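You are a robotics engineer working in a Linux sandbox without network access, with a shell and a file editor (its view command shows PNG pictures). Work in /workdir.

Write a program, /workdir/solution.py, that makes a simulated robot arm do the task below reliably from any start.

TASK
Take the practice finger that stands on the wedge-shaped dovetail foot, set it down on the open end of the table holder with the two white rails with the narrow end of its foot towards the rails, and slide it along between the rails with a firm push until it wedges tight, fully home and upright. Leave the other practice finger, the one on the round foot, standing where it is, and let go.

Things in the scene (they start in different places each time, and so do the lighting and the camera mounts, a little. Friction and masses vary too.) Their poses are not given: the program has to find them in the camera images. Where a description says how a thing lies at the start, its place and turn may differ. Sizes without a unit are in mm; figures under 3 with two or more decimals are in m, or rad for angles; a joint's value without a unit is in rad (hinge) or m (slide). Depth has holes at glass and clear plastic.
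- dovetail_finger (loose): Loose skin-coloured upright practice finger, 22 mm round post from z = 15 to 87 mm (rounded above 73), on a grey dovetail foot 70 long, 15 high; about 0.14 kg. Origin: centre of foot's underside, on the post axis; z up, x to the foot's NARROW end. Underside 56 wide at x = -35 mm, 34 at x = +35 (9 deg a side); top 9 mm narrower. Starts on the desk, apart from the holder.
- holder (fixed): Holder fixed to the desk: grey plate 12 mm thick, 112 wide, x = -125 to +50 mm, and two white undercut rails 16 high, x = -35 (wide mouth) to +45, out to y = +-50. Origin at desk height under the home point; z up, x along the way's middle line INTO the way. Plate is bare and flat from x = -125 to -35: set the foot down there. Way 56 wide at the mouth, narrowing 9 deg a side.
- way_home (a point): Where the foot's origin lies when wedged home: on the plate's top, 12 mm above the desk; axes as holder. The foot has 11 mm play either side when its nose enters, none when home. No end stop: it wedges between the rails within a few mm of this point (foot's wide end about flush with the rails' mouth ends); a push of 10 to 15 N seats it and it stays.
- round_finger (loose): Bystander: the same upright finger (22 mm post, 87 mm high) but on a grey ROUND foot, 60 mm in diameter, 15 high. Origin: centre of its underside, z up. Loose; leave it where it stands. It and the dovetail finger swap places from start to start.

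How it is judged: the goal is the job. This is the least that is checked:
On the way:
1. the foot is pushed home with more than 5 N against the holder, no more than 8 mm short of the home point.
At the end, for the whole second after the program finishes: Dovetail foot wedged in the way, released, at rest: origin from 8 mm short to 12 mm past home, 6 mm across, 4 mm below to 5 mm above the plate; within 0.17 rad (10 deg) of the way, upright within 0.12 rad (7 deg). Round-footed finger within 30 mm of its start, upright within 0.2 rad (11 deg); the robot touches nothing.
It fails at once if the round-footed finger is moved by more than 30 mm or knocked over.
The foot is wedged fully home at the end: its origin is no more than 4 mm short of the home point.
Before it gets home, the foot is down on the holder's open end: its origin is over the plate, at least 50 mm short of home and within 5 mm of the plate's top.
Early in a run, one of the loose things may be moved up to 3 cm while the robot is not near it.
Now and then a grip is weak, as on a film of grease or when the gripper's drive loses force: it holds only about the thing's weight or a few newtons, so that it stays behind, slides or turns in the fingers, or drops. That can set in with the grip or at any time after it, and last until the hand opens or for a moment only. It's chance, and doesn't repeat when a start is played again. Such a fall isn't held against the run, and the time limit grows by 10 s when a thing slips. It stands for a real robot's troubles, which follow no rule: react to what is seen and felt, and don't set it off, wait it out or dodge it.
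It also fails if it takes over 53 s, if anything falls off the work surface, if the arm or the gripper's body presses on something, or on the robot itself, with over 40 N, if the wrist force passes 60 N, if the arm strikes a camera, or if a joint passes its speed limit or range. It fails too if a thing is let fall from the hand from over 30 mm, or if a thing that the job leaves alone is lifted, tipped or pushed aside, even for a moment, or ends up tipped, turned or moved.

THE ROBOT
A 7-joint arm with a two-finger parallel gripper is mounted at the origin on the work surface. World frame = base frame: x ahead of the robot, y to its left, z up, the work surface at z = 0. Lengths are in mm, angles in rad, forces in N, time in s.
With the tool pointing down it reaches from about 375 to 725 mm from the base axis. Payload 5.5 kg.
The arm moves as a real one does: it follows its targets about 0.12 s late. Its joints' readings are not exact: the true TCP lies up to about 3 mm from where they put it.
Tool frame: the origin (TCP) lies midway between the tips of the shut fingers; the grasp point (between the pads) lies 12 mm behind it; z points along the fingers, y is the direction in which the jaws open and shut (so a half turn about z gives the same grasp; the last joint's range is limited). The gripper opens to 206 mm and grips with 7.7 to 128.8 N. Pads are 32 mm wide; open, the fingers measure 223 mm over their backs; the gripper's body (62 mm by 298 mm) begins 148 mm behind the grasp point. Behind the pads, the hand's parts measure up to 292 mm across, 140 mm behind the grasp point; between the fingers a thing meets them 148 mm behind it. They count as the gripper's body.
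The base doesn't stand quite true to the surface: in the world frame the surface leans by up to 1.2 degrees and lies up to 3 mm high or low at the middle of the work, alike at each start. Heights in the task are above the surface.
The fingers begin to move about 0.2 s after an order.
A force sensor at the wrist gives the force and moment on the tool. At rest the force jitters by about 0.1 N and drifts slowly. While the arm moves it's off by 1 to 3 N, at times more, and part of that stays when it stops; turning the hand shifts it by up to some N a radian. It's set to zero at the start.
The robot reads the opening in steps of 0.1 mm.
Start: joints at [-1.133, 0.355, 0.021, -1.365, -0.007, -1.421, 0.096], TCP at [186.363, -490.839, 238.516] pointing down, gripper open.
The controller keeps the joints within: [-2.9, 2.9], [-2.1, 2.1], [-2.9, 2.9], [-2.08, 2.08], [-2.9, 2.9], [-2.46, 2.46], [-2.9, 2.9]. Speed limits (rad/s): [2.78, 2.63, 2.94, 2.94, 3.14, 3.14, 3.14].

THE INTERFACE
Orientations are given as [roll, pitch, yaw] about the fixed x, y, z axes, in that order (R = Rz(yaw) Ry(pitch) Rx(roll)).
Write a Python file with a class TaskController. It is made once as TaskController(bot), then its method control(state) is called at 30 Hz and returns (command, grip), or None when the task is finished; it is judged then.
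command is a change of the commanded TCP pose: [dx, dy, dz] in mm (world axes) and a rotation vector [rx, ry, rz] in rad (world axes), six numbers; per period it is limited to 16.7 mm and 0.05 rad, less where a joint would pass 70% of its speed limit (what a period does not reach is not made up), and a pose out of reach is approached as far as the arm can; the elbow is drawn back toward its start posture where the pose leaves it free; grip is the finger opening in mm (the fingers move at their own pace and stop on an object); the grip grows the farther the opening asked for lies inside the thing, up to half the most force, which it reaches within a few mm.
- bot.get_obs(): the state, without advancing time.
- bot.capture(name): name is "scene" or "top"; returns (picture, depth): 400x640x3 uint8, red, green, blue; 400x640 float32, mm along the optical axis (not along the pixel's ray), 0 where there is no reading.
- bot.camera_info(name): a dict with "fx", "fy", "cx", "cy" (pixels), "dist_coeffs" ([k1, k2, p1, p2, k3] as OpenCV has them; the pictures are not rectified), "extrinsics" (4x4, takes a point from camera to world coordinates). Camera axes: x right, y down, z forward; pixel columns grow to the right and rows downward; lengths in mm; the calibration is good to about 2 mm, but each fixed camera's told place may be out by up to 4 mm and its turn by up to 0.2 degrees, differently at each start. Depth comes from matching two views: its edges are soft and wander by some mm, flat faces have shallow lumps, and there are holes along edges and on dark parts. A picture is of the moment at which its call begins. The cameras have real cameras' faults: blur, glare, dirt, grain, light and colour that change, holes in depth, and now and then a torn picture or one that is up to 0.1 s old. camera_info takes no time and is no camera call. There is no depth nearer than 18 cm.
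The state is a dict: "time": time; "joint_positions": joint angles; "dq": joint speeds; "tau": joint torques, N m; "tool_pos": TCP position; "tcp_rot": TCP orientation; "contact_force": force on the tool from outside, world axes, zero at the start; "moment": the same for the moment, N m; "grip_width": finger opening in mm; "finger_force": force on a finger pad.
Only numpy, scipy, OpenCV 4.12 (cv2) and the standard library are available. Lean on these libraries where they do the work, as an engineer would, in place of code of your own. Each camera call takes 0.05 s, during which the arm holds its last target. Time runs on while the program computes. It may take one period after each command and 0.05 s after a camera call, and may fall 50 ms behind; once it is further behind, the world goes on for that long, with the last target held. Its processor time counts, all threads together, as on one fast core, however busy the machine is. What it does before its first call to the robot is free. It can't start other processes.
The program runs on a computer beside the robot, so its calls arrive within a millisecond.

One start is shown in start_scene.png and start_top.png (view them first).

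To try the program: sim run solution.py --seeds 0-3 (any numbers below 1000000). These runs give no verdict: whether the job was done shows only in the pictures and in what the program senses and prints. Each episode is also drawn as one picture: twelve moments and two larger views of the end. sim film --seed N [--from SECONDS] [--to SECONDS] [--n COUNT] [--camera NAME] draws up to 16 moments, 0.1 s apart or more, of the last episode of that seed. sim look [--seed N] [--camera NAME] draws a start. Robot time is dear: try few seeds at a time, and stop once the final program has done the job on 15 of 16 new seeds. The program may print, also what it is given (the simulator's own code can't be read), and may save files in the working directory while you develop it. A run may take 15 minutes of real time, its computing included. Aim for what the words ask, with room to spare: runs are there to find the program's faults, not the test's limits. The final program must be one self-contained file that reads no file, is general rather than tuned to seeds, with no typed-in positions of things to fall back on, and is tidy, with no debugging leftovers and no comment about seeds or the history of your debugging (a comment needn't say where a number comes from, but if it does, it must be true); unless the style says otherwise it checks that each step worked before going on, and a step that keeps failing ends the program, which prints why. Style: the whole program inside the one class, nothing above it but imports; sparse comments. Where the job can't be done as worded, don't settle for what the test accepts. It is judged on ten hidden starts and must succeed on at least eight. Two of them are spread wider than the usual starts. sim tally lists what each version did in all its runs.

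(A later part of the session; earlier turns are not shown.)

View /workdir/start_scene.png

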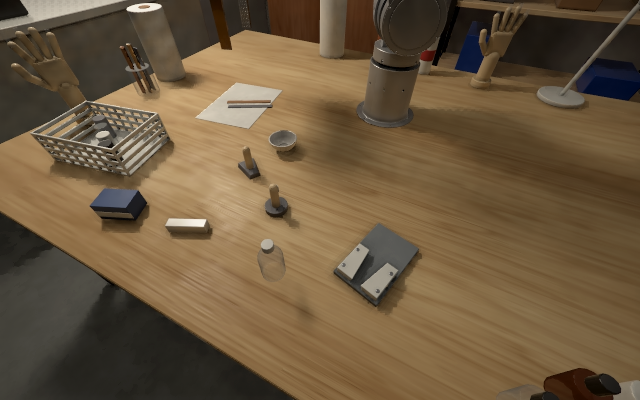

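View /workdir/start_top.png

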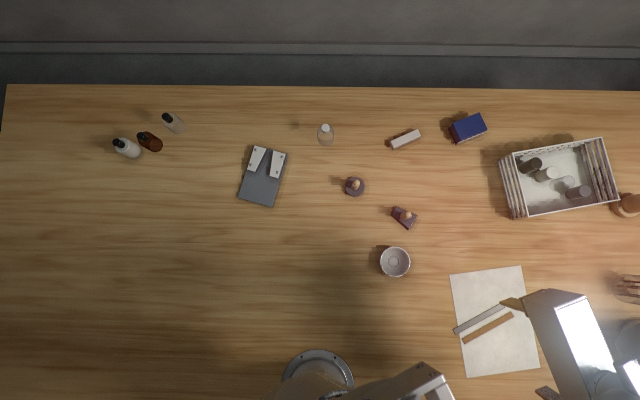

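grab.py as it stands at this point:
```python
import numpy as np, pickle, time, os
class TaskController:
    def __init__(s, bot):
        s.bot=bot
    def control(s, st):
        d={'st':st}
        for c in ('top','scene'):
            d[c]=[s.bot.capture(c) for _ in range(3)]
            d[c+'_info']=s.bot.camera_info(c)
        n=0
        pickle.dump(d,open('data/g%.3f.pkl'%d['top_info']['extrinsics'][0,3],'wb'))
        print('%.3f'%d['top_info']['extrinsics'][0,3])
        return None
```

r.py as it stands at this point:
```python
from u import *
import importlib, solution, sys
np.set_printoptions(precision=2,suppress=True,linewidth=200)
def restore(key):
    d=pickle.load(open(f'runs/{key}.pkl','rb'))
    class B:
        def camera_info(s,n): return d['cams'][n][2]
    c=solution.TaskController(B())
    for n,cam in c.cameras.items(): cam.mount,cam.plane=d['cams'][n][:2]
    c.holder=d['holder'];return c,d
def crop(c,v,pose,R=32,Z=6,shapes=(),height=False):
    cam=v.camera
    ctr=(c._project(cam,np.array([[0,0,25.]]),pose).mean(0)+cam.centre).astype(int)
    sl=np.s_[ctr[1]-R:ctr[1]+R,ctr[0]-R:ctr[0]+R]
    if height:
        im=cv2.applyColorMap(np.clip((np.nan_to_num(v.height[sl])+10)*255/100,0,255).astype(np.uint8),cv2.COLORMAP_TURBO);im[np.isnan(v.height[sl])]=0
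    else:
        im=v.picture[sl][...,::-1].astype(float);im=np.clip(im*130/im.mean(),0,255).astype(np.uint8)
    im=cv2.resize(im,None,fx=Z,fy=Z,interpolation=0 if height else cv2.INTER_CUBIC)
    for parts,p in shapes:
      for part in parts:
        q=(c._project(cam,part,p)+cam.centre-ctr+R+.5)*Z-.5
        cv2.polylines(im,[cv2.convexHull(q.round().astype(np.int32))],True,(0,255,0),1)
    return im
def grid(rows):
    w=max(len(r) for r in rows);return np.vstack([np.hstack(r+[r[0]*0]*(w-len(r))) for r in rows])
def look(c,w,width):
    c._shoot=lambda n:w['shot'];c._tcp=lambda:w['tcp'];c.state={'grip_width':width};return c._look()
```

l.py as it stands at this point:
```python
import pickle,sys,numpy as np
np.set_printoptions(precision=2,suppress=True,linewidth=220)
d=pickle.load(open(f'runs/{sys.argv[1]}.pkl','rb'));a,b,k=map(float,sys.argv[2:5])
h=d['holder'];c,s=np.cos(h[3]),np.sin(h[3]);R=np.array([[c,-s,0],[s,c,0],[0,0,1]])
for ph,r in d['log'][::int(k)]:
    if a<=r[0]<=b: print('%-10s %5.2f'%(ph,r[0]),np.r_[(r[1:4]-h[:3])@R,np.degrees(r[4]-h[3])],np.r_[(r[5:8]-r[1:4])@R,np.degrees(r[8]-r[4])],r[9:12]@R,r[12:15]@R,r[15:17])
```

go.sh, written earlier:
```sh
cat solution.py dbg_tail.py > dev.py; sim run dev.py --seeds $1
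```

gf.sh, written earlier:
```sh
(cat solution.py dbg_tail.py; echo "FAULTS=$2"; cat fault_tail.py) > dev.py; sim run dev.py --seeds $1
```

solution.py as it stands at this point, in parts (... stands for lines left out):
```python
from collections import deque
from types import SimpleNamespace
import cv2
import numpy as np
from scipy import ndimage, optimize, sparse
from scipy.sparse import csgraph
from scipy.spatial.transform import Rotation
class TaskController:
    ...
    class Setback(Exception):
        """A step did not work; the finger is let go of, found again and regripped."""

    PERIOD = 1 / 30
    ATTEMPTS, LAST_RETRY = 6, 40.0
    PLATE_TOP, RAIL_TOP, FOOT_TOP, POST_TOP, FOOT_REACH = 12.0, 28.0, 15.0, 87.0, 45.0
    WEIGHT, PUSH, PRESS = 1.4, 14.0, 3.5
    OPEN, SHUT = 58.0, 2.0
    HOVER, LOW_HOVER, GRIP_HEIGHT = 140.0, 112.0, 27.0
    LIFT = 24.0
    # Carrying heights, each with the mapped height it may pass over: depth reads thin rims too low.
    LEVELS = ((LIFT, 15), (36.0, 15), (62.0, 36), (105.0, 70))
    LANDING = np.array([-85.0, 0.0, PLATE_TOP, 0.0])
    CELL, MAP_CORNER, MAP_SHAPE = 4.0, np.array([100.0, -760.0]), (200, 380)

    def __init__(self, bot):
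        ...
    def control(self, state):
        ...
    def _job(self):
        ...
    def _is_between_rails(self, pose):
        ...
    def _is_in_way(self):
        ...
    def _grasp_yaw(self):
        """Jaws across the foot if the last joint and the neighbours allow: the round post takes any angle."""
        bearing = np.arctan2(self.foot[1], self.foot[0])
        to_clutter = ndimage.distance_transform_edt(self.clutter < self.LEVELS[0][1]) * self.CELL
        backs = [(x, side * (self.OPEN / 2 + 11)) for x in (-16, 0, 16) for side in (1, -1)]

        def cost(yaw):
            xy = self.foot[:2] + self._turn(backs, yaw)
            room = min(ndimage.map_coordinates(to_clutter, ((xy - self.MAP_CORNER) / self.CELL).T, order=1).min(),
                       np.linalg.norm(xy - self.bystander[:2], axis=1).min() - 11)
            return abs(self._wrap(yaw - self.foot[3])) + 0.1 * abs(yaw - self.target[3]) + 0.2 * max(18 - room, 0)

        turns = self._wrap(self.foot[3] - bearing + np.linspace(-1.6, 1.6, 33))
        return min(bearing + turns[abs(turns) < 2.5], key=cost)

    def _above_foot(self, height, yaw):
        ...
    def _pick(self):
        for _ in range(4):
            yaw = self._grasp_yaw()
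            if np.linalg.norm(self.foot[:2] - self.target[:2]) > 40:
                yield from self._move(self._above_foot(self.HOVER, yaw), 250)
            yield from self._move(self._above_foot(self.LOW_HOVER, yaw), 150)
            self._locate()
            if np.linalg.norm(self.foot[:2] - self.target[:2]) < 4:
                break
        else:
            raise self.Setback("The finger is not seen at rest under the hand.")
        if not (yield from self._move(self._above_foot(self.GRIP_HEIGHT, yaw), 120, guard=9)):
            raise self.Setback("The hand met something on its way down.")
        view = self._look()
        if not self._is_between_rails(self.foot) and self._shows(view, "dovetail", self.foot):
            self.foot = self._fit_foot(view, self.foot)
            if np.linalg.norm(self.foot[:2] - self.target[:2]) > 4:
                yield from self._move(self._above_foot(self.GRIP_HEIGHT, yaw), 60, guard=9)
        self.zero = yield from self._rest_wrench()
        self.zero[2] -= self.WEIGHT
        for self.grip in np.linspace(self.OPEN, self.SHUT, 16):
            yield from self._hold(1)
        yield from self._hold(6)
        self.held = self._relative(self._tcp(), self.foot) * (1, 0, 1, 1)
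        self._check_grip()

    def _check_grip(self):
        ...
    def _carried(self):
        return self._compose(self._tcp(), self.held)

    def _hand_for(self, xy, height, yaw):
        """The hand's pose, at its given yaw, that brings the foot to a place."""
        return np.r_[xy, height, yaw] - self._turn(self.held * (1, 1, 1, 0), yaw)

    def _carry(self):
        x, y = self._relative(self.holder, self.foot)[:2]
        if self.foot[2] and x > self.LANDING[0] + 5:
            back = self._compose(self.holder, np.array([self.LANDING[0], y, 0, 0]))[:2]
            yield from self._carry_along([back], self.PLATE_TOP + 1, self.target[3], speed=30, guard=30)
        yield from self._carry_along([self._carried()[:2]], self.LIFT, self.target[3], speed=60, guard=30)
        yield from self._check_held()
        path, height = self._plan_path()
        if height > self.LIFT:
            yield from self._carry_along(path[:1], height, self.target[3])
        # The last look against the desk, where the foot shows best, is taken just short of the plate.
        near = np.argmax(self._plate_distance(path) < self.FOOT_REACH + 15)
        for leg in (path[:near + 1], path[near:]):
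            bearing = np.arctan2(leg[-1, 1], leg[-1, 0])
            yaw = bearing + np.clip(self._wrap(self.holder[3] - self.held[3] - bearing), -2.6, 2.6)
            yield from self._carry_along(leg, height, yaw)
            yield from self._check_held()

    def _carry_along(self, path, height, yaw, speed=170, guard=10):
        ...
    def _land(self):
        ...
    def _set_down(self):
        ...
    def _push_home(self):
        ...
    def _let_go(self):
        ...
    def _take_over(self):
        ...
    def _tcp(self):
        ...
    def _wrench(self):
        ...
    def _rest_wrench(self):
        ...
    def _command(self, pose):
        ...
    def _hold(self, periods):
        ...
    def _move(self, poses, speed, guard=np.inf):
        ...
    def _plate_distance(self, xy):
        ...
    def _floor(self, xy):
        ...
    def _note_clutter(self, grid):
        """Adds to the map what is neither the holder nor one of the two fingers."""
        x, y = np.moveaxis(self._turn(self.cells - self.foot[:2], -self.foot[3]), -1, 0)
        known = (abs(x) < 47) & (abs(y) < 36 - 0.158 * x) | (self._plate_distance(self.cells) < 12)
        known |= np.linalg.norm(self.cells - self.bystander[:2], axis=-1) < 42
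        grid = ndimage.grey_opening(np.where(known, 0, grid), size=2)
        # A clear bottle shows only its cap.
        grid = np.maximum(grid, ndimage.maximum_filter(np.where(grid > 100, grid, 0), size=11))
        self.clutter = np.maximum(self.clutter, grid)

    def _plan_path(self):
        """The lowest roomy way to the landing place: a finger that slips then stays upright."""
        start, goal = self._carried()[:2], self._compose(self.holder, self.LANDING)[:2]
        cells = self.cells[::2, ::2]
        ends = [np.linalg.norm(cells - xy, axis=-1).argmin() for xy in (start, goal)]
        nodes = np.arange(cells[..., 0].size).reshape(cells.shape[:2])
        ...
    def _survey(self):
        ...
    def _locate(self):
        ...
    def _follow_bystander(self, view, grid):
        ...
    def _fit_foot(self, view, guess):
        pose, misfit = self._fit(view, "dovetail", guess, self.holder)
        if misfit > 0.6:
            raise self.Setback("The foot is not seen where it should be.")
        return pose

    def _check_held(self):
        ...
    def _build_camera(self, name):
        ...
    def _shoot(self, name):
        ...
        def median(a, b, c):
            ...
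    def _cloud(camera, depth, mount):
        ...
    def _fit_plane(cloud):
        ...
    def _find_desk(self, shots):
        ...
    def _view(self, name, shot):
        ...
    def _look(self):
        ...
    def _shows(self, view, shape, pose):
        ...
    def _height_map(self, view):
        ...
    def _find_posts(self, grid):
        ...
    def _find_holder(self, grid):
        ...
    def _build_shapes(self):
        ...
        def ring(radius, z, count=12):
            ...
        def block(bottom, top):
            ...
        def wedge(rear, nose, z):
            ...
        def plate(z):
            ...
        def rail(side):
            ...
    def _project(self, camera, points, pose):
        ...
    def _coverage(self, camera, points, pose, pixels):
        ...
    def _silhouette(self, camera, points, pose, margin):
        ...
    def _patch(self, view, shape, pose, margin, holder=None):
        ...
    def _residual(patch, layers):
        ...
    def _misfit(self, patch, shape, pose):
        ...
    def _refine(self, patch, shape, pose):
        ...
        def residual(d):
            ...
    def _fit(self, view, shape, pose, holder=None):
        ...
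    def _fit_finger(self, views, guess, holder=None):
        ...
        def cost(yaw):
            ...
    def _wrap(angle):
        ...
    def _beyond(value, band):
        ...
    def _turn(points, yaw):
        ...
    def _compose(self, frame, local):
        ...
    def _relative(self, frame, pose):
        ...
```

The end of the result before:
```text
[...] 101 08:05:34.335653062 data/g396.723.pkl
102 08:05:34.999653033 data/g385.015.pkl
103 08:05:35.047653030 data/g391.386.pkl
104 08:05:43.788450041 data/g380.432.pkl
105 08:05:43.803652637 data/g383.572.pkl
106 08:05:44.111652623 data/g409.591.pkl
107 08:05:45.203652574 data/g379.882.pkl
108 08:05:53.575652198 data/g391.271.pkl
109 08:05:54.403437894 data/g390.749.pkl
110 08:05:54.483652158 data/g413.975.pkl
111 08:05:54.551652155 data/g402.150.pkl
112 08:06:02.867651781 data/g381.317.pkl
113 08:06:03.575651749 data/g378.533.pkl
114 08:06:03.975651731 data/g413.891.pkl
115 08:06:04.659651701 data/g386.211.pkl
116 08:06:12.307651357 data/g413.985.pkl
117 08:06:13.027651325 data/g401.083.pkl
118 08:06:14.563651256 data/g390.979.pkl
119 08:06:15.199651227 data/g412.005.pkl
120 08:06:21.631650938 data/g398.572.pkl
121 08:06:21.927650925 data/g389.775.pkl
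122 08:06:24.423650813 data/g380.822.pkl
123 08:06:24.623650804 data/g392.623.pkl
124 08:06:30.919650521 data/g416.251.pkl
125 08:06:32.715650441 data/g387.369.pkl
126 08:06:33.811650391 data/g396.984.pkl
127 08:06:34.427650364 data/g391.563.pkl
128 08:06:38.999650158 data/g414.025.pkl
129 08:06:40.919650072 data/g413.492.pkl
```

```bash
cd /workdir; sim run grab.py --seeds 108-111 | grep -v "peaks\|printed" | paste -s; sim run grab.py --seeds 122-127 | grep -v "peaks\|printed" | paste -s
```

```text
seed 108: ran (1.6 s)	    402.150	seed 109: ran (1.6 s)	    390.749	seed 110: ran (1.6 s)	    391.271	seed 111: ran (1.6 s)	    413.975	4 run
seed 122: ran (1.6 s)	    380.822	seed 123: ran (1.6 s)	    392.623	seed 124: ran (1.6 s)	    416.251	seed 125: ran (1.6 s)	    387.369	seed 126: ran (1.6 s)	    391.563	seed 127: ran (1.6 s)	    396.984	6 run
```

```bash
cd /workdir; sh go.sh 109,111,123,125 | grep -v "holder d"; python3 rep.py 390.749 2>/dev/null; ls -t runs | head -4
```

```text
seed 109: ran (22.17 s, 0.29 s of it while the program computed)
  peaks (forces smoothed over 0.04 s; joint_speed as a share of its limit): {'wrist_N': 13.58, 'joint_speed': 0.29}
  printed:
          finger 0.40 round 0.11
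          finger 0.11 round 0.45
      holder [526.75 199.76   0.    -0.12] foot [596.11 -38.83   0.     5.29] round [ 525.76 -249.92]
      [0.0] _move
          finger 0.11 round 0.49
      foot [595.31 -38.6    0.     5.3 ] rel [  96.43 -228.52    0.     -0.87] round [ 525.37 -249.78] 0
      [2.7] _pick
          finger 0.10 round 0.51
      foot [595.32 -38.66   0.     5.3 ] rel [  96.44 -228.57    0.     -0.87] round [ 525.39 -249.82] 0
      [6.1] _carry
      held [ -0.59  -0.   -27.4   -0.  ] shift [0. 0. 0.] w 21.0 ff 64.4
      path h 24.0 len 329
          dovetail d [2.22 3.08 0.   0.07] 0.49
      held [  1.63   0.   -27.4    0.01] shift [0.37 3.05 0.01] w 21.0 ff 64.4
          dovetail d [ 4.02 -1.21  0.   -0.03] 0.09
      held [  1.63   0.   -27.4    0.01] shift [0. 0. 0.] w 21.0 ff 64.4
      [11.0] _land
      [13.5] _push_home
      pushed rel [ 1.88  3.2  12.27  0.02] F [-13.35   1.11   4.08] [0.66 3.44 0.02] ff 64.4
      [18.9] _let_go
          post d [ 1.07 -0.51  0.    0.  ] 0.11
      foot [527.67 200.04  12.    -0.12] rel [ 0.88  0.38 12.    0.  ] round [ 525.31 -249.87] 0
    Done: the foot is wedged home.
      [20.7] 
    KEY 390.75 end 20.7
seed 111: ran (21.39 s, 0.57 s of it while the program computed)
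  peaks (forces smoothed over 0.04 s; joint_speed as a share of its limit): {'wrist_N': 19.9, 'joint_speed': 0.21}
  printed:
          finger 0.40 round 0.17
          finger 0.21 round 0.56
      holder [671.19  41.09   0.     0.11] foot [ 478.05 -180.06    0.      0.28] round [ 485.95 -347.4 ]
      [0.0] _move
          finger 0.18 round 0.49
      foot [ 478.65 -180.87    0.      0.29] rel [-215.11 -200.17    0.      0.18] round [ 486.16 -347.76] 0
      [2.5] _pick
          finger 0.18 round 0.49
      foot [ 478.61 -180.87    0.      0.29] rel [-215.14 -200.16    0.      0.18] round [ 486.12 -347.73] 0
          dovetail d [ 0.42  0.15  0.   -0.  ] 0.23
      [6.2] _carry
          dovetail d [-0.57  1.4   0.    0.05] 0.49
      held [ -0.85   0.   -27.41  -0.  ] shift [-0.39  1.34  0.01] w 21.0 ff 64.4
      path h 24.0 len 241
          dovetail d [0.7  0.28 0.   0.08] 0.40
      held [ -0.15   0.   -27.41   0.01] shift [-0.03  0.28  0.  ] w 21.0 ff 64.4
          dovetail d [ 1.66 -1.76  0.    0.05] 0.17
      held [ -0.15   0.   -27.41   0.01] shift [0. 0. 0.] w 21.0 ff 64.4
      [10.5] _land
      [13.0] _push_home
      pushed rel [ 1.27  1.5  12.33  0.01] F [-13.37   1.26   4.46] [-0.09  3.48  0.02] ff 64.4
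      [18.1] _let_go
          post d [-1.41  0.2   0.    0.  ] 0.08
      foot [670.08  41.05  12.     0.11] rel [-1.11  0.08 12.    0.  ] round [ 486.07 -347.8 ] 0
    Done: the foot is wedged home.
      [19.9] 
    KEY 413.98 end 19.9
seed 123: ran (24.23 s, 0.32 s of it while the program computed)
  peaks (forces smoothed over 0.04 s; joint_speed as a share of its limit): {'wrist_N': 15.25, 'joint_speed': 0.45}
  printed:
          finger 0.40 round 0.14
          finger 0.17 round 0.44
      holder [698.46  41.38   0.    -0.22] foot [ 679.21 -226.34    0.      2.35] round [531.01 -84.72]
      [0.0] _move
          finger 0.08 round 0.37
      foot [ 694.68 -229.91    0.      2.36] rel [  55.78 -265.52    0.      2.58] round [529.88 -84.84] 0
      [3.9] _pick
          finger 0.08 round 0.38
      foot [ 694.8  -229.88    0.      2.35] rel [  55.89 -265.46    0.      2.57] round [529.97 -84.87] 0
          dovetail d [-0.15  0.3   0.    0.01] 0.07
      [7.4] _carry
          dovetail d [ 0.48 -4.43  0.    0.  ] 0.09
      held [  1.65   0.   -29.5    0.2 ] shift [ 3.53  2.34 -0.03] w 21.0 ff 64.4
      path h 24.0 len 621
          dovetail d [-4.2   3.53  0.    0.01] 0.13
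      held [ -3.17   0.   -29.5    0.2 ] shift [ 1.08  2.38 -0.  ] w 21.0 ff 64.4
          dovetail d [-1.12  1.64  0.    0.01] 0.07
      held [ -3.17   0.   -29.5    0.2 ] shift [0. 0. 0.] w 21.0 ff 64.4
      [14.1] _land
      [15.9] _push_home
      pushed rel [ 4.21  0.72 14.09  0.  ] F [-13.34   0.91   4.74] [1.15 4.   0.02] ff 64.4
      [21.0] _let_go
          post d [-6.43 -0.13  0.    0.  ] 0.03
      foot [696.63  40.49  12.    -0.22] rel [-1.59 -1.27 12.    0.  ] round [529.75 -84.86] 0
    Done: the foot is wedged home.
      [22.8] 
    KEY 392.62 end 22.8
seed 125: ran (24.22 s, 0.57 s of it while the program computed)
  peaks (forces smoothed over 0.04 s; joint_speed as a share of its limit): {'wrist_N': 14.67, 'joint_speed': 0.4}
  printed:
          finger 0.21 round 0.49
          finger 0.44 round 0.13
      holder [575.74 209.81   0.    -0.22] foot [ 469.51 -291.21    0.      5.11] round [ 501.56 -102.86]
      [0.1] _move
          finger 0.35 round 0.51
          finger 0.31 round 0.48
      foot [ 440.25 -289.75    0.      5.12] rel [ -22.6  -517.11    0.     -0.94] round [ 501.23 -102.67] 0
      [2.3] _pick
          finger 0.36 round 0.52
          finger 0.36 round 0.52
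      foot [ 440.35 -289.75    0.      5.12] rel [ -22.51 -517.1     0.     -0.94] round [ 501.34 -102.71] 0
          dovetail d [ 1.03 -0.98  0.   -0.01] 0.20
      [6.1] _carry
          dovetail d [-0.86  0.81  0.    0.01] 0.48
      held [ -0.75   0.   -27.42  -1.41] shift [-0.23  0.95  0.01] w 21.0 ff 64.4
      path h 62.0 len 545
          dovetail d [-2.43  2.84  0.    0.03] 0.21
      held [  1.66   0.   -27.42  -1.41] shift [-2.65  1.07  0.04] w 21.0 ff 64.4
          dovetail d [ 1.55 -0.36  0.   -0.02] 0.14
      held [  1.66   0.   -27.42  -1.41] shift [0. 0. 0.] w 21.0 ff 64.4
      [13.2] _land
      [16.2] _push_home
      pushed rel [-0.06  0.64 13.16 -0.  ] F [-13.41   1.15   4.18] [1.3  3.09 0.02] ff 64.4
      [21.0] _let_go
          post d [-4.46 -1.24  0.    0.  ] 0.08
      foot [574.37 209.77  12.    -0.22] rel [-1.32 -0.34 12.    0.  ] round [ 501.48 -102.3 ] 0
    Done: the foot is wedged home.
      [22.8] 
    KEY 387.37 end 22.8
seed 109 drawn, picture: /workdir/pics/film_75_109.png
seed 111 drawn, picture: /workdir/pics/film_75_111.png
seed 123 drawn, picture: /workdir/pics/film_75_123.png
seed 125 drawn, picture: /workdir/pics/film_75_125.png
4 run
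387.37.pkl
392.62.pkl
390.75.pkl
413.98.pkl
```

```bash
cd /workdir; python3 - <<'E'
from r import *
c,d=restore('387.37');row=[]
V=[w for w in d['views'] if w['name']=='scene']
for w in V[:6]+V[-1:]:
    v=c._view('scene',w['shot']);row.append(crop(c,v,np.array([410,-295,0,0.]),R=36,Z=6))
a,b=[cv2.cvtColor(r,cv2.COLOR_BGR2GRAY) for r in(row[0],row[-1])]
row.append(cv2.merge([a,b,b]))
cv2.imwrite('t.png',grid([row[:4],row[4:]]))
E
python3 l.py 387.37 5.2 8.6 3 | cut -c1-130
```

View /workdir/t.png

```text
_pick       5.32 [ -22.74 -517.45   27.69   26.25] [ 0.24  0.36 -0.69 -0.01] [-2.23 -0.38  0.72] [-0.05 -0.01  0.01] [58.06  0.  ]
_pick       5.42 [ -22.29 -517.13   27.5    26.27] [-0.22  0.03 -0.5  -0.03] [-2.15 -0.24  0.35] [-0.01 -0.02  0.01] [58.06  0.  ]
_pick       5.52 [ -22.38 -517.42   27.33   26.23] [-0.13  0.32 -0.33  0.01] [-2.44 -0.47  0.54] [-0.02 -0.01  0.  ] [58.06  0.  ]
_pick       5.62 [ -22.3  -517.72   27.34   26.22] [-0.21  0.62 -0.34  0.02] [-2.22 -0.52  0.19] [-0.02  0.01  0.  ] [58.06  0.  ]
_pick       5.72 [ -22.02 -517.6    27.37   26.23] [-0.49  0.5  -0.37  0.01] [-2.17 -0.41  0.05] [-0.02 -0.01  0.01] [50.27  0.  ]
_pick       5.82 [ -21.81 -517.47   27.39   26.25] [-0.7   0.37 -0.39 -0.01] [-1.97 -0.35 -0.14] [-0.03 -0.    0.01] [39.54  0.  ]
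_pick       5.92 [ -21.72 -517.49   27.4    26.25] [-0.79  0.39 -0.4  -0.01] [-2.23 -0.41 -0.02] [-0.02  0.    0.  ] [28.37  0.  ]
_pick       6.02 [ -21.64 -517.58   27.42   26.24] [-0.86  0.48 -0.42 -0.  ] [-2.63 -0.17  1.42] [0.17 0.21 0.01] [21.02 64.4 ]
_carry      6.12 [ -21.57 -517.6    27.42   26.24] [-0.94  0.5  -0.35  0.  ] [-2.86  0.01  1.47] [0.18 0.24 0.01] [21.02 64.4 ]
_carry      6.22 [ -21.47 -517.64   27.43   26.24] [-0.95  0.5   1.82  0.  ] [-2.56 -0.4  -0.37] [0.04 0.11 0.01] [21.02 64.4 ]
_carry      6.32 [ -21.34 -517.65   28.04   26.24] [-0.88  0.39  6.48  0.  ] [-2.1  -0.38 -1.52] [-0.05 -0.05  0.  ] [21.02 64.4 ]
_carry      6.42 [ -23.28 -517.1    29.88   26.25] [ 1.28 -0.27 10.27 -0.  ] [-3.05  0.01 -2.36] [-0.01  0.05 -0.  ] [21.02 64.4 ]
_carry      6.52 [ -23.3  -517.13   34.76   26.24] [ 1.52 -0.36 11.03 -0.  ] [-1.99  0.04 -1.97] [-0.03  0.    0.01] [21.02 64.4 ]
_carry      6.62 [ -21.97 -517.66   42.04   26.24] [0.36 0.08 8.3  0.  ] [-2.3  -0.35 -1.43] [-0.03 -0.02  0.  ] [21.02 64.4 ]
_carry      6.72 [ -20.87 -518.1    48.84   26.24] [-0.7   0.5   2.58  0.  ] [-1.99 -0.47 -0.64] [-0.03 -0.01  0.01] [21.02 64.4 ]
_carry      6.82 [ -20.03 -518.36   52.38   26.23] [-1.54  0.76 -0.95  0.01] [-1.56 -0.   -1.22] [ 0.05 -0.12 -0.01] [21.02 64.4 ]
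_carry      6.92 [ -20.47 -518.16   52.71   26.24] [-1.1   0.56 -1.29  0.  ] [-1.89 -0.22 -1.89] [ 0.04 -0.05 -0.01] [21.02 64.4 ]
_carry      7.02 [ -21.01 -518.01   52.8    26.24] [-0.56  0.41 -1.38  0.  ] [-1.81  0.09 -2.  ] [ 0.04 -0.09 -0.02] [21.02 64.4 ]
_carry      7.27 [ -21.05 -517.4    53.54   26.24] [-0.95  0.68 -1.97  0.  ] [-2.08  0.15 -1.84] [-0.04  0.    0.01] [21.02 64.4 ]
_carry      7.37 [ -21.06 -517.27   53.42   26.26] [-0.92  0.52  0.31 -0.02] [-2.01  0.19 -1.86] [ 0.   -0.    0.01] [21.02 64.4 ]
_carry      7.47 [ -21.92 -516.95   53.63   26.24] [0.   0.13 7.22 0.  ] [-1.84  0.14 -2.12] [ 0.05 -0.11  0.  ] [21.02 64.4 ]
_carry      7.57 [ -23.84 -516.58   55.79   26.23] [ 2.03 -0.34 16.67  0.01] [-1.78  0.27 -3.32] [ 0.06 -0.09 -0.01] [21.02 64.4 ]
_carry      7.67 [ -24.64 -516.31   63.82   26.24] [ 2.93 -0.71 19.2   0.  ] [-2.14  0.13 -3.22] [ 0.08 -0.06 -0.  ] [21.02 64.4 ]
_carry      7.77 [ -22.11 -517.16   77.39   26.25] [ 0.44  0.08 10.87 -0.01] [-1.67  0.06 -1.49] [-0.03 -0.01 -0.  ] [21.02 64.4 ]
_carry      7.87 [ -19.09 -518.19   88.22   26.24] [-2.57  1.1   1.17  0.  ] [-1.98 -0.51  0.94] [-0.04 -0.05  0.  ] [21.02 64.4 ]
_carry      7.97 [ -19.21 -518.19   91.41   26.23] [-2.44  1.1  -1.99  0.01] [-1.88 -0.19 -0.31] [-0.03 -0.01  0.  ] [21.02 64.4 ]
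_carry      8.07 [ -20.1  -517.87   91.44   26.23] [-1.56  0.78 -2.01  0.01] [-2.6  -0.1  -1.53] [-0.02  0.03  0.  ] [21.02 64.4 ]
_carry      8.17 [ -20.36 -517.77   91.5    26.24] [-1.3   0.68 -2.08  0.07] [-2.14 -0.3  -1.7 ] [-0.02  0.01  0.  ] [21.02 64.4 ]
_carry      8.27 [ -20.59 -517.7    91.56   26.29] [-1.07  0.62 -2.13  1.  ] [-2.45 -0.06 -1.73] [-0.02  0.02  0.01] [21.02 64.4 ]
_carry      8.37 [ -20.66 -517.71   91.57   26.9 ] [-4.3   6.19 -2.15  1.3 ] [-2.11 -0.14 -1.93] [-0.02  0.    0.01] [21.02 64.4 ]
_carry      8.47 [ -22.49 -515.93   90.54   27.66] [-9.25 15.78 -1.12  1.54] [-0.63 -1.47 -1.77] [-0.28 -0.22 -0.  ] [21.02 64.4 ]
_carry      8.57 [ -29.38 -506.51   87.89   28.66] [-11.97  19.65   1.53   1.97] [-0.84 -1.45 -2.28] [-0.2  -0.17  0.01] [21.02 64
```

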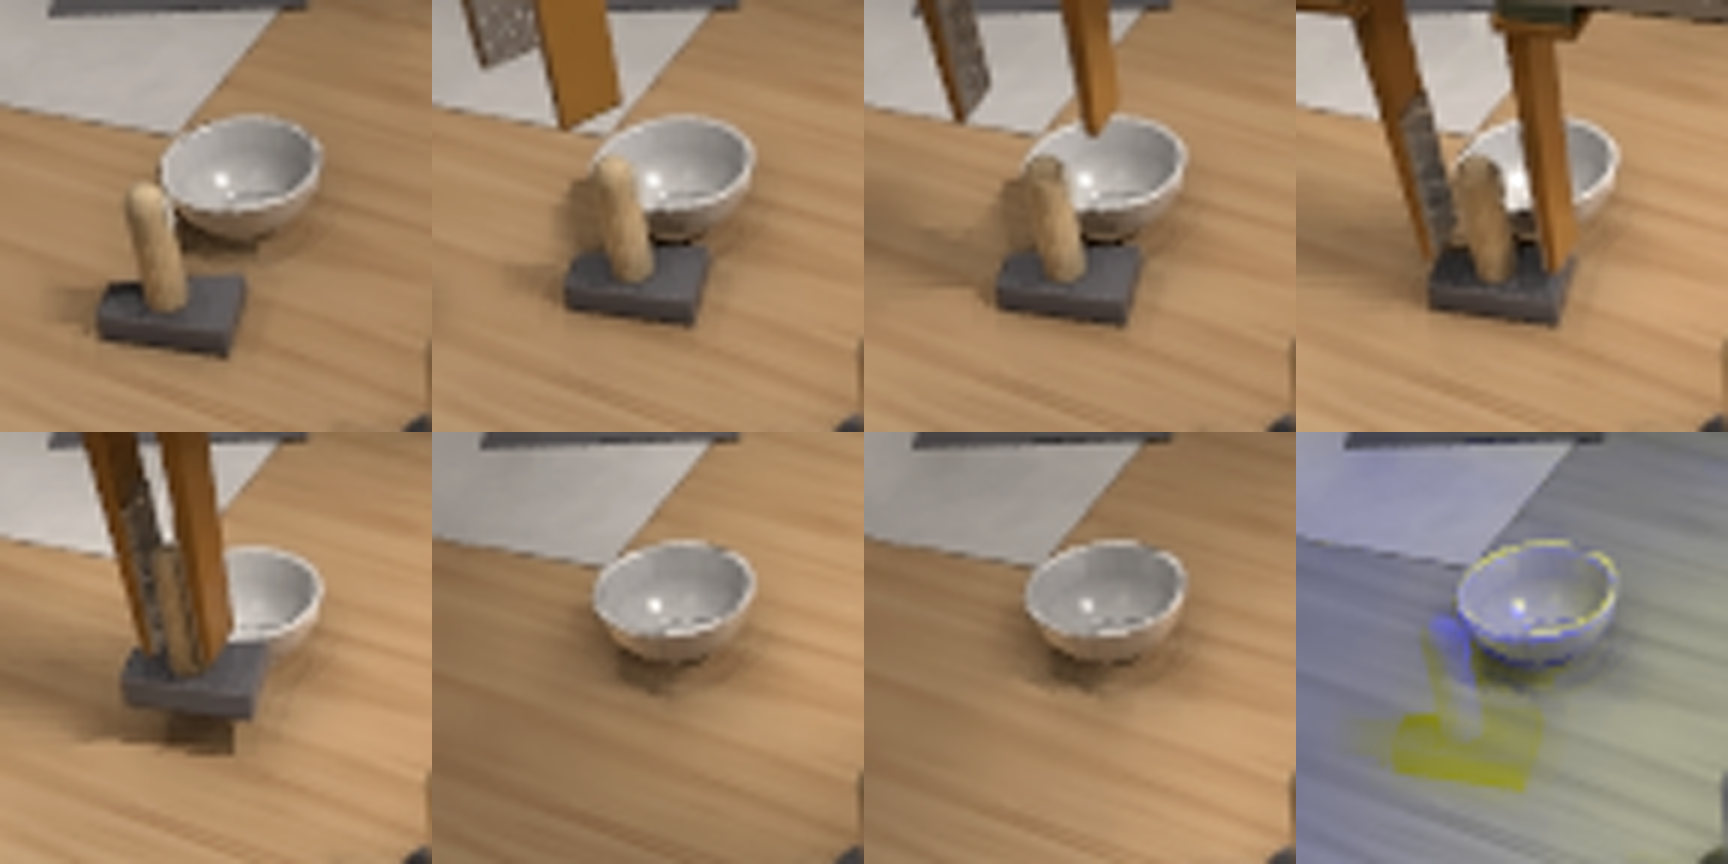

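```bash
cd /workdir; python3 - <<'E'
s=open('solution.py').read()
def rep(a,b):
    global s
    assert s.count(a)==1,a
    s=s.replace(a,b)
def between(a,b,new):
    global s
    i=s.index(a);j=s.index(b,i);s=s[:i]+new+s[j:]
rep("HOVER, LOW_HOVER, GRIP_HEIGHT = 140.0, 112.0, 27.0","HOVER, LOW_HOVER, LOW_GRIP, HIGH_GRIP = 140.0, 112.0, 27.0, 47.0")
rep('''        to_clutter = ndimage.distance_transform_edt(self.clutter < self.LEVELS[0][1]) * self.CELL
''','')
between("            xy = self.foot[:2] + self._turn(backs","            return abs(self._wrap(yaw - self.foot","            room = self._room(self.foot[:2] + self._turn(backs, yaw)).min()\n")
rep('''        if not (yield from self._move(self._above_foot(self.GRIP_HEIGHT, yaw), 120''','''        height = self.LOW_GRIP if self._room(self.foot[None, :2])[0] > 32 else self.HIGH_GRIP
        if not (yield from self._move(self._above_foot(height, yaw), 120''')
rep("self._above_foot(self.GRIP_HEIGHT, yaw), 60","self._above_foot(height, yaw), 60")
between("    def _carry(self)","        yield from self._carry_along([self._carried()[:2]]",'''    def _draw_clear(self):
        """Slides the foot out from under the rails or a neighbour's rim, so that it can be lifted."""
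        here = self._carried()[:2]
        if self.foot[2]:
            x, y = self._relative(self.holder, self.foot)[:2]
            place = self._compose(self.holder, np.array([min(x, self.LANDING[0]), y, 0, 0]))[:2]
        else:
            angles = np.linspace(0, 2 * np.pi, 24, endpoint=False)
            steps = np.vstack([reach * np.c_[np.cos(angles), np.sin(angles)] for reach in range(0, 55, 5)])
            steps = steps[self._plate_distance(here + steps) >= min(self._plate_distance(here), self.FOOT_REACH + 5)]
            gain = np.minimum(self._room(here + steps), self.FOOT_REACH + 15) - 0.5 * np.linalg.norm(steps, axis=1)
            place = here + steps[gain.argmax()]
        if np.linalg.norm(place - here) > 4:
            yield from self._carry_along([place], self.foot[2] + 2, self.target[3], speed=40, guard=30)

    def _carry(self):
        yield from self._draw_clear()
''')
rep('''        self.clutter = np.maximum(self.clutter, grid)
''','''        self.clutter = np.maximum(self.clutter, grid)
        self.to_clutter = ndimage.distance_transform_edt(self.clutter < self.LEVELS[0][1]) * self.CELL

    def _room(self, points):
        """How far each point is from the nearest thing that must be left alone."""
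        to_clutter = ndimage.map_coordinates(self.to_clutter, ((points - self.MAP_CORNER) / self.CELL).T, order=1)
        return np.minimum(to_clutter, np.linalg.norm(points - self.bystander[:2], axis=1) - 25)
''')
rep('''        if misfit > 0.6:
            raise self.Setback("The foot is not''','''        if misfit > 0.7:
            raise self.Setback("The foot is not''')
open('solution.py','w').write(s)
E
sh go.sh 125 | grep -v "holder d"; python3 - <<'E'
from r import *
c,d=restore('387.37');row=[]
V=[w for w in d['views'] if w['name']=='scene']
for w in V[:6]+V[-1:]:
    v=c._view('scene',w['shot']);row.append(crop(c,v,np.array([410,-295,0,0.]),R=36,Z=6))
a,b=[cv2.cvtColor(r,cv2.COLOR_BGR2GRAY) for r in(row[0],row[-1])]
row.append(cv2.merge([a,b,b]))
cv2.imwrite('t.png',grid([row[:4],row[4:]]))
E
```

View /workdir/t.png

```text
seed 125: ran (23.84 s, 0.36 s of it while the program computed)
  peaks (forces smoothed over 0.04 s; joint_speed as a share of its limit): {'wrist_N': 14.71, 'joint_speed': 0.4}
  printed:
          finger 0.21 round 0.50
          finger 0.44 round 0.13
      holder [575.67 209.8    0.    -0.22] foot [ 469.44 -291.26    0.      5.12] round [ 501.55 -102.9 ]
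      [0.0] _move
          finger 0.35 round 0.51
          finger 0.31 round 0.47
      foot [ 440.2  -289.78    0.      5.12] rel [ -22.7  -517.13    0.     -0.94] round [ 501.11 -102.66] 0
      [2.1] _pick
          finger 0.35 round 0.51
          finger 0.36 round 0.52
      foot [ 440.22 -289.77    0.      5.12] rel [ -22.69 -517.11    0.     -0.94] round [ 501.3  -102.62] 0
          dovetail d [ 0.41 -0.02  0.   -0.01] 0.20
      [5.7] _carry
          dovetail d [-1.86  1.56  0.    0.02] 0.29
      held [  0.78   0.   -47.38  -1.42] shift [-0.49  2.02  0.01] w 21.0 ff 64.4
      path h 24.0 len 597
          dovetail d [-1.74 -0.19  0.    0.02] 0.28
      held [  0.33   0.   -47.38  -1.42] shift [-1.57  0.62  0.02] w 21.0 ff 64.4
          dovetail d [ 2.62 -0.5   0.    0.03] 0.10
      held [  0.33   0.   -47.38  -1.42] shift [0. 0. 0.] w 21.0 ff 64.4
      [13.7] _land
      [15.9] _push_home
      pushed rel [ 0.53 -0.11 13.05 -0.01] F [-13.32   0.98   4.12] [ 1.16  3.47 -0.  ] ff 64.4
      [20.7] _let_go
          post d [-4.98 -1.12  0.    0.  ] 0.08
      foot [574.23 209.78  12.    -0.22] rel [-1.4  -0.34 12.    0.  ] round [ 501.4 -102.3] 0
    Done: the foot is wedged home.
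      [22.4] 
    KEY 387.37 end 22.4
seed 125 drawn, picture: /workdir/pics/film_76_125.png
1 run
```

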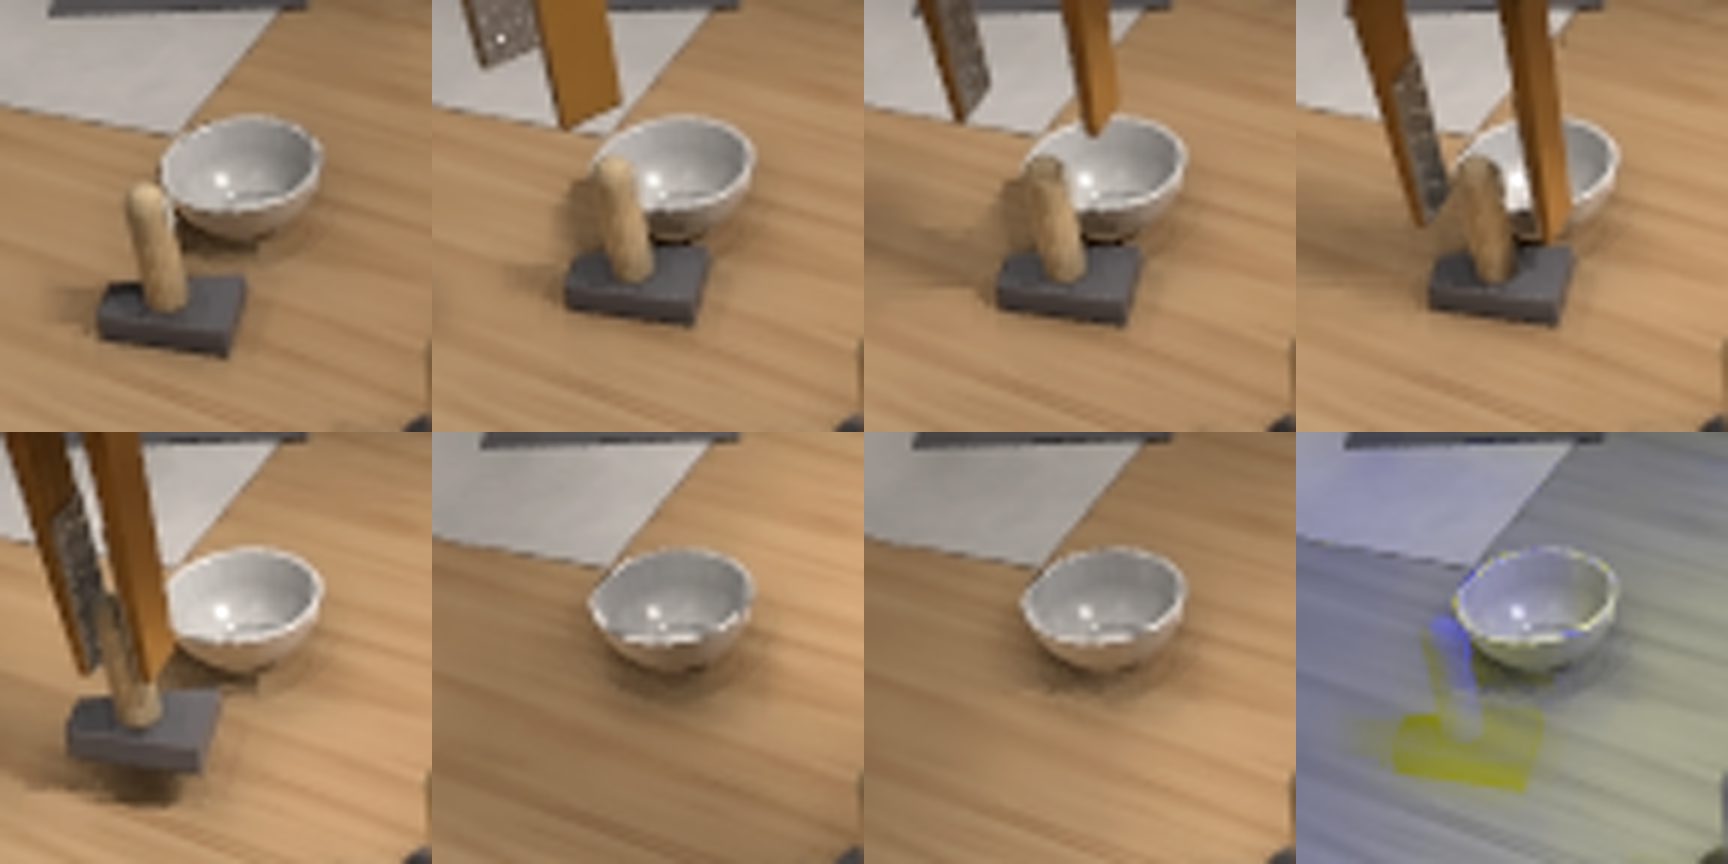

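```bash
cd /workdir; sh gf.sh 2,4,5,6,8 "{'386.44':'edge','377.42':'land','385.51':'yaw','413.57':'edge2','407.59':'blip'}" | grep -v "holder d\|  \[.*\] _\|drawn"
```

```text
seed 2: ran (32.3 s, 0.38 s of it while the program computed)
  peaks (forces smoothed over 0.04 s; joint_speed as a share of its limit): {'wrist_N': 17.1, 'joint_speed': 0.52}
  printed:
          finger 0.17 round 0.40
          finger 0.53 round 0.24
      holder [680.83 180.7    0.    -0.28] foot [ 422.09 -368.81    0.      3.48] round [555.17 -58.69]
          finger 0.13 round 0.34
      foot [ 437.69 -356.97    0.      3.49] rel [ -84.45 -584.01    0.     -2.51] round [555.92 -57.96] 0
          finger 0.13 round 0.34
      foot [ 437.65 -357.      0.      3.49] rel [ -84.48 -584.05    0.     -2.51] round [555.93 -57.87] 0
          dovetail d [-0.02  0.34  0.    0.01] 0.18
          dovetail d [ 0.79 -3.46  0.    0.01] 0.24
      held [  0.76  -0.   -27.41   0.01] shift [-1.18  3.25  0.04] w 21.3 ff 38.0
      path h 24.0 len 640
          dovetail d [ 5.05  1.06  0.   -0.01] 0.35
      held [  5.81   0.   -27.41   0.01] shift [0.31 1.05 0.  ] w 21.3 ff 38.0
      FAULT edge 11.5833
    12.8 s: The finger has slipped down.
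          finger 0.10 round 0.35
      foot [591.87 206.25  12.     0.37] rel [-92.56  -0.13  12.     0.65] round [555.88 -57.9 ] 0
          finger 0.09 round 0.34
      foot [591.44 206.44  12.     0.36] rel [-93.03  -0.07  12.     0.64] round [555.32 -57.93] 0
          dovetail d [-0.27 -0.23  0.   -0.02] 0.10
          dovetail d [ 2.65 -4.23  0.    0.01] 0.12
      held [ -0.72   0.   -27.46  -0.03] shift [0. 0. 0.] w 21.0 ff 64.4
      path h 24.0 len 8
          dovetail d [ 4.31  1.82  0.   -0.02] 0.10
      held [ -0.72   0.   -27.46  -0.03] shift [0. 0. 0.] w 21.0 ff 64.4
          dovetail d [ 2.89  1.3   0.   -0.03] 0.09
      held [ -0.72   0.   -27.46  -0.03] shift [0. 0. 0.] w 21.0 ff 64.4
      pushed rel [-0.18 -0.55 12.09  0.02] F [-13.3   -0.6    4.58] [0.49 3.56 0.01] ff 64.4
          post d [-0.35 -1.    0.    0.  ] 0.28
          post d [ 0.78 -0.11  0.    0.  ] 0.28
      foot [681.23 179.9   12.    -0.28] rel [ 0.6  -0.66 12.    0.  ] round [556.01 -57.99] 0
    Done: the foot is wedged home.
      [30.9] 
    KEY 386.44 end 30.9
seed 4: ran (41.03 s, 0.34 s of it while the program computed)
  peaks (forces smoothed over 0.04 s; joint_speed as a share of its limit): {'wrist_N': 15.14, 'joint_speed': 0.21}
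  printed:
          finger 0.15 round 0.48
          finger 0.44 round 0.15
      holder [657.01 266.09   0.    -0.29] foot [ 544.75 -354.59    0.      5.78] round [ 546.26 -109.47]
          finger 0.11 round 0.38
      foot [ 545.75 -357.59    0.      5.79] rel [  73.85 -629.21    0.     -0.2 ] round [ 547.1  -111.46] 0
          finger 0.11 round 0.38
      foot [ 545.72 -357.67    0.      5.79] rel [  73.85 -629.29    0.     -0.2 ] round [ 547.25 -111.39] 0
          dovetail d [ 0.24 -0.08  0.    0.03] 0.17
    6.6 s: The grip has gone weak.
          finger 0.11 round 0.38
      foot [ 543.09 -361.14    0.      5.8 ] rel [  72.33 -633.38    0.     -0.19] round [ 547.12 -111.46] 0
          finger 0.11 round 0.38
      foot [ 543.17 -361.17    0.      5.79] rel [  72.41 -633.38    0.     -0.19] round [ 547.14 -111.44] 0
          dovetail d [ 0.17 -0.09  0.    0.03] 0.19
          dovetail d [-0.53 -0.49  0.    0.  ] 0.47
      held [  0.22   0.   -26.61   0.03] shift [-0.24 -0.45  0.  ] w 21.0 ff 64.4
      path h 24.0 len 713
          dovetail d [-4.63  1.8   0.    0.04] 0.46
      held [ -4.45   0.   -26.61   0.03] shift [0.53 1.6  0.  ] w 21.0 ff 64.4
          dovetail d [-0.22 -1.18  0.   -0.01] 0.06
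      held [ -4.45   0.   -26.61   0.03] shift [0. 0. 0.] w 21.0 ff 64.4
      FAULT land 23.7917
    27.6 s: The plate was not felt under the foot.
          finger 0.06 round 0.31
      foot [573.75 290.11  12.     5.9 ] rel [-86.65  -1.08  12.    -0.09] round [ 547.22 -111.38] 0
          finger 0.06 round 0.31
      foot [572.79 290.22  12.     5.91] rel [-87.6   -1.25  12.    -0.08] round [ 547.15 -111.36] 0
          dovetail d [-0.    0.09  0.   -0.01] 0.08
      pushed rel [-1.61  0.78 12.18 -0.02] F [-13.91  -1.03   4.8 ] [ 0.6   4.04 -0.03] ff 64.4
          post d [-4.8   1.33  0.    0.  ] 0.05
      foot [655.63 266.5   12.    -0.29] rel [-1.44 -0.01 12.    0.  ] round [ 547.2  -111.39] 0
    Done: the foot is wedged home.
      [39.6] 
    KEY 377.42 end 39.6
seed 5: ran (24.72 s, 0.27 s of it while the program computed)
  peaks (forces smoothed over 0.04 s; joint_speed as a share of its limit): {'wrist_N': 13.76, 'joint_speed': 0.46}
  printed:
          finger 0.46 round 0.17
          finger 0.18 round 0.49
      holder [595.   300.71   0.    -0.15] foot [ 569.72 -128.09    0.      2.08] round [ 501.5  -251.59]
          finger 0.22 round 0.46
      foot [ 570.56 -128.23    0.      2.07] rel [  37.93 -427.96    0.      2.22] round [ 502.51 -252.35] 0
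          finger 0.21 round 0.45
      foot [ 570.65 -128.55    0.      2.06] rel [  38.06 -428.27    0.      2.21] round [ 502.51 -252.35] 0
          dovetail d [ 0.22  0.14  0.   -0.  ] 0.23
      FAULT yaw 7.25
          dovetail d [-1.77 -4.07  0.   -0.3 ] 0.45
      held [  0.63   0.   -27.42   0.1 ] shift [ 3.89  2.12 -0.05] w 21.0 ff 64.4
      path h 24.0 len 471
          dovetail d [-0.84 -3.38  0.    0.02] 0.42
      held [  0.14   0.   -27.42   0.1 ] shift [-0.85 -3.35 -0.  ] w 21.0 ff 64.4
          dovetail d [-0.7   1.01  0.   -0.1 ] 0.14
      held [  0.14   0.   -27.42   0.1 ] shift [0. 0. 0.] w 21.0 ff 64.4
      pushed rel [ 3.89 -2.09 12.44  0.09] F [-13.63  -0.06   4.01] [ 0.4   3.51 -0.03] ff 64.4
          post d [-4.31  1.92  0.    0.  ] 0.14
      foot [593.42 301.13  12.    -0.15] rel [-1.63  0.18 12.    0.  ] round [ 502.62 -252.2 ] 0
    Done: the foot is wedged home.
      [23.3] 
    KEY 385.51 end 23.3
seed 6: ran (41.23 s, 0.33 s of it while the program computed)
  peaks (forces smoothed over 0.04 s; joint_speed as a share of its limit): {'wrist_N': 21.86, 'joint_speed': 0.35}
  printed:
          finger 0.11 round 0.46
          finger 0.41 round 0.14
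      holder [582.24 233.19   0.    -0.08] foot [584.48 -61.59   0.     4.92] round [ 589.53 -287.95]
          finger 0.14 round 0.42
      foot [585.1  -61.07   0.     4.91] rel [  27.78 -292.96    0.     -1.29] round [ 589.62 -288.19] 0
          finger 0.13 round 0.43
      foot [585.14 -60.96   0.     4.91] rel [  27.8  -292.85    0.     -1.28] round [ 589.73 -288.12] 0
          dovetail d [0.47 1.38 0.   0.03] 0.13
    7.0 s: The grip has gone weak.
          finger 0.14 round 0.42
      foot [587.22 -60.52   0.     4.92] rel [  29.84 -292.23    0.     -1.28] round [ 589.7  -288.18] 0
          finger 0.14 round 0.43
      foot [587.27 -60.48   0.     4.92] rel [  29.88 -292.19    0.     -1.28] round [ 589.82 -288.13] 0
          dovetail d [0.47 1.5  0.   0.03] 0.14
          dovetail d [ 0.9   2.5   0.   -0.03] 0.30
      held [  1.09   0.   -26.67   0.03] shift [ 2.48  0.52 -0.03] w 21.0 ff 64.4
      path h 24.0 len 340
          dovetail d [-0.45  2.12  0.    0.04] 0.27
      held [  0.58   0.   -26.67   0.03] shift [0.25 2.09 0.  ] w 21.0 ff 64.4
      FAULT edge2 21.0167
    22.1 s: The finger has slipped down.
          finger 0.07 round 0.28
      foot [490.87 238.35  12.     0.12] rel [-91.48  -2.6   12.     0.2 ] round [ 589.75 -288.16] 0
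          finger 0.06 round 0.31
      foot [489.31 238.23  12.     0.12] rel [-93.02  -2.85  12.     0.2 ] round [ 589.9  -288.04] 0
          dovetail d [ 0.26 -0.39  0.    0.03] 0.06
          dovetail d [ 4.76 -2.59  0.   -0.05] 0.08
      held [ -0.17   0.   -27.39   0.03] shift [0. 0. 0.] w 21.0 ff 64.4
      path h 24.0 len 8
          dovetail d [ 4.37 -2.11  0.   -0.03] 0.04
      held [ -0.17   0.   -27.39   0.03] shift [0. 0. 0.] w 21.0 ff 64.4
          dovetail d [-3.6  -1.45  0.   -0.06] 0.05
      held [ -0.17   0.   -27.39   0.03] shift [0. 0. 0.] w 21.0 ff 64.4
      pushed rel [-0.11  1.58 12.    0.05] F [-13.19  -1.05   4.37] [-0.    3.53  0.  ] ff 64.4
          post d [-1.28  0.11  0.    0.  ] 0.06
      foot [581.   233.44  12.    -0.08] rel [-1.26  0.14 12.    0.  ] round [ 589.74 -288.09] 0
    Done: the foot is wedged home.
      [39.8] 
    KEY 413.57 end 39.8
seed 8: ran (27.51 s, 0.36 s of it while the program computed)
  peaks (forces smoothed over 0.04 s; joint_speed as a share of its limit): {'wrist_N': 13.77, 'joint_speed': 0.27}
  printed:
          finger 0.42 round 0.19
          finger 0.13 round 0.48
      holder [618.82 150.58   0.     0.2 ] foot [562.   -68.64   0.     5.82] round [ 482.46 -321.57]
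          finger 0.22 round 0.47
      foot [577.06 -64.67   0.     5.81] rel [ -83.68 -202.67    0.     -0.67] round [ 482.89 -320.84] 0
          finger 0.23 round 0.48
      foot [577.02 -64.69   0.     5.81] rel [ -83.72 -202.68    0.     -0.68] round [ 482.87 -320.92] 0
          dovetail d [ 0.08  2.08  0.   -0.03] 0.40
      FAULT blip 6.6917
    7.1 s: The finger has slipped down.
          finger 0.24 round 0.52
      foot [580.6  -61.22   0.     5.84] rel [ -79.52 -200.      0.     -0.65] round [ 482.84 -320.92] 0
          finger 0.24 round 0.52
      foot [580.6  -61.2    0.     5.84] rel [ -79.52 -199.97    0.     -0.65] round [ 482.91 -320.93] 0
          dovetail d [ 0.15  1.88  0.   -0.04] 0.35
          dovetail d [-1.2   3.7   0.    0.06] 0.57
      held [ -1.3    0.   -27.65  -0.04] shift [ 1.61  3.38 -0.01] w 21.0 ff 64.4
      path h 24.0 len 213
          dovetail d [ 2.27 -0.85  0.    0.11] 0.39
      held [  0.93   0.   -27.65   0.01] shift [ 0.22 -0.91 -0.01] w 21.0 ff 64.4
          dovetail d [-6.28 -2.66  0.   -0.06] 0.08
      held [  0.69   0.   -27.65   0.01] shift [0. 0. 0.] w 21.0 ff 64.4
      pushed rel [ 1.8   1.74 12.35 -0.  ] F [-13.4    1.18   4.18] [-0.29  3.54  0.03] ff 64.4
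          post d [2.11 0.36 0.   0.  ] 0.07
      foot [617.77 150.66  12.     0.2 ] rel [-1.01  0.28 12.    0.  ] round [ 482.96 -320.78] 0
    Done: the foot is wedged home.
      [26.1] 
    KEY 407.59 end 26.1
5 run
```

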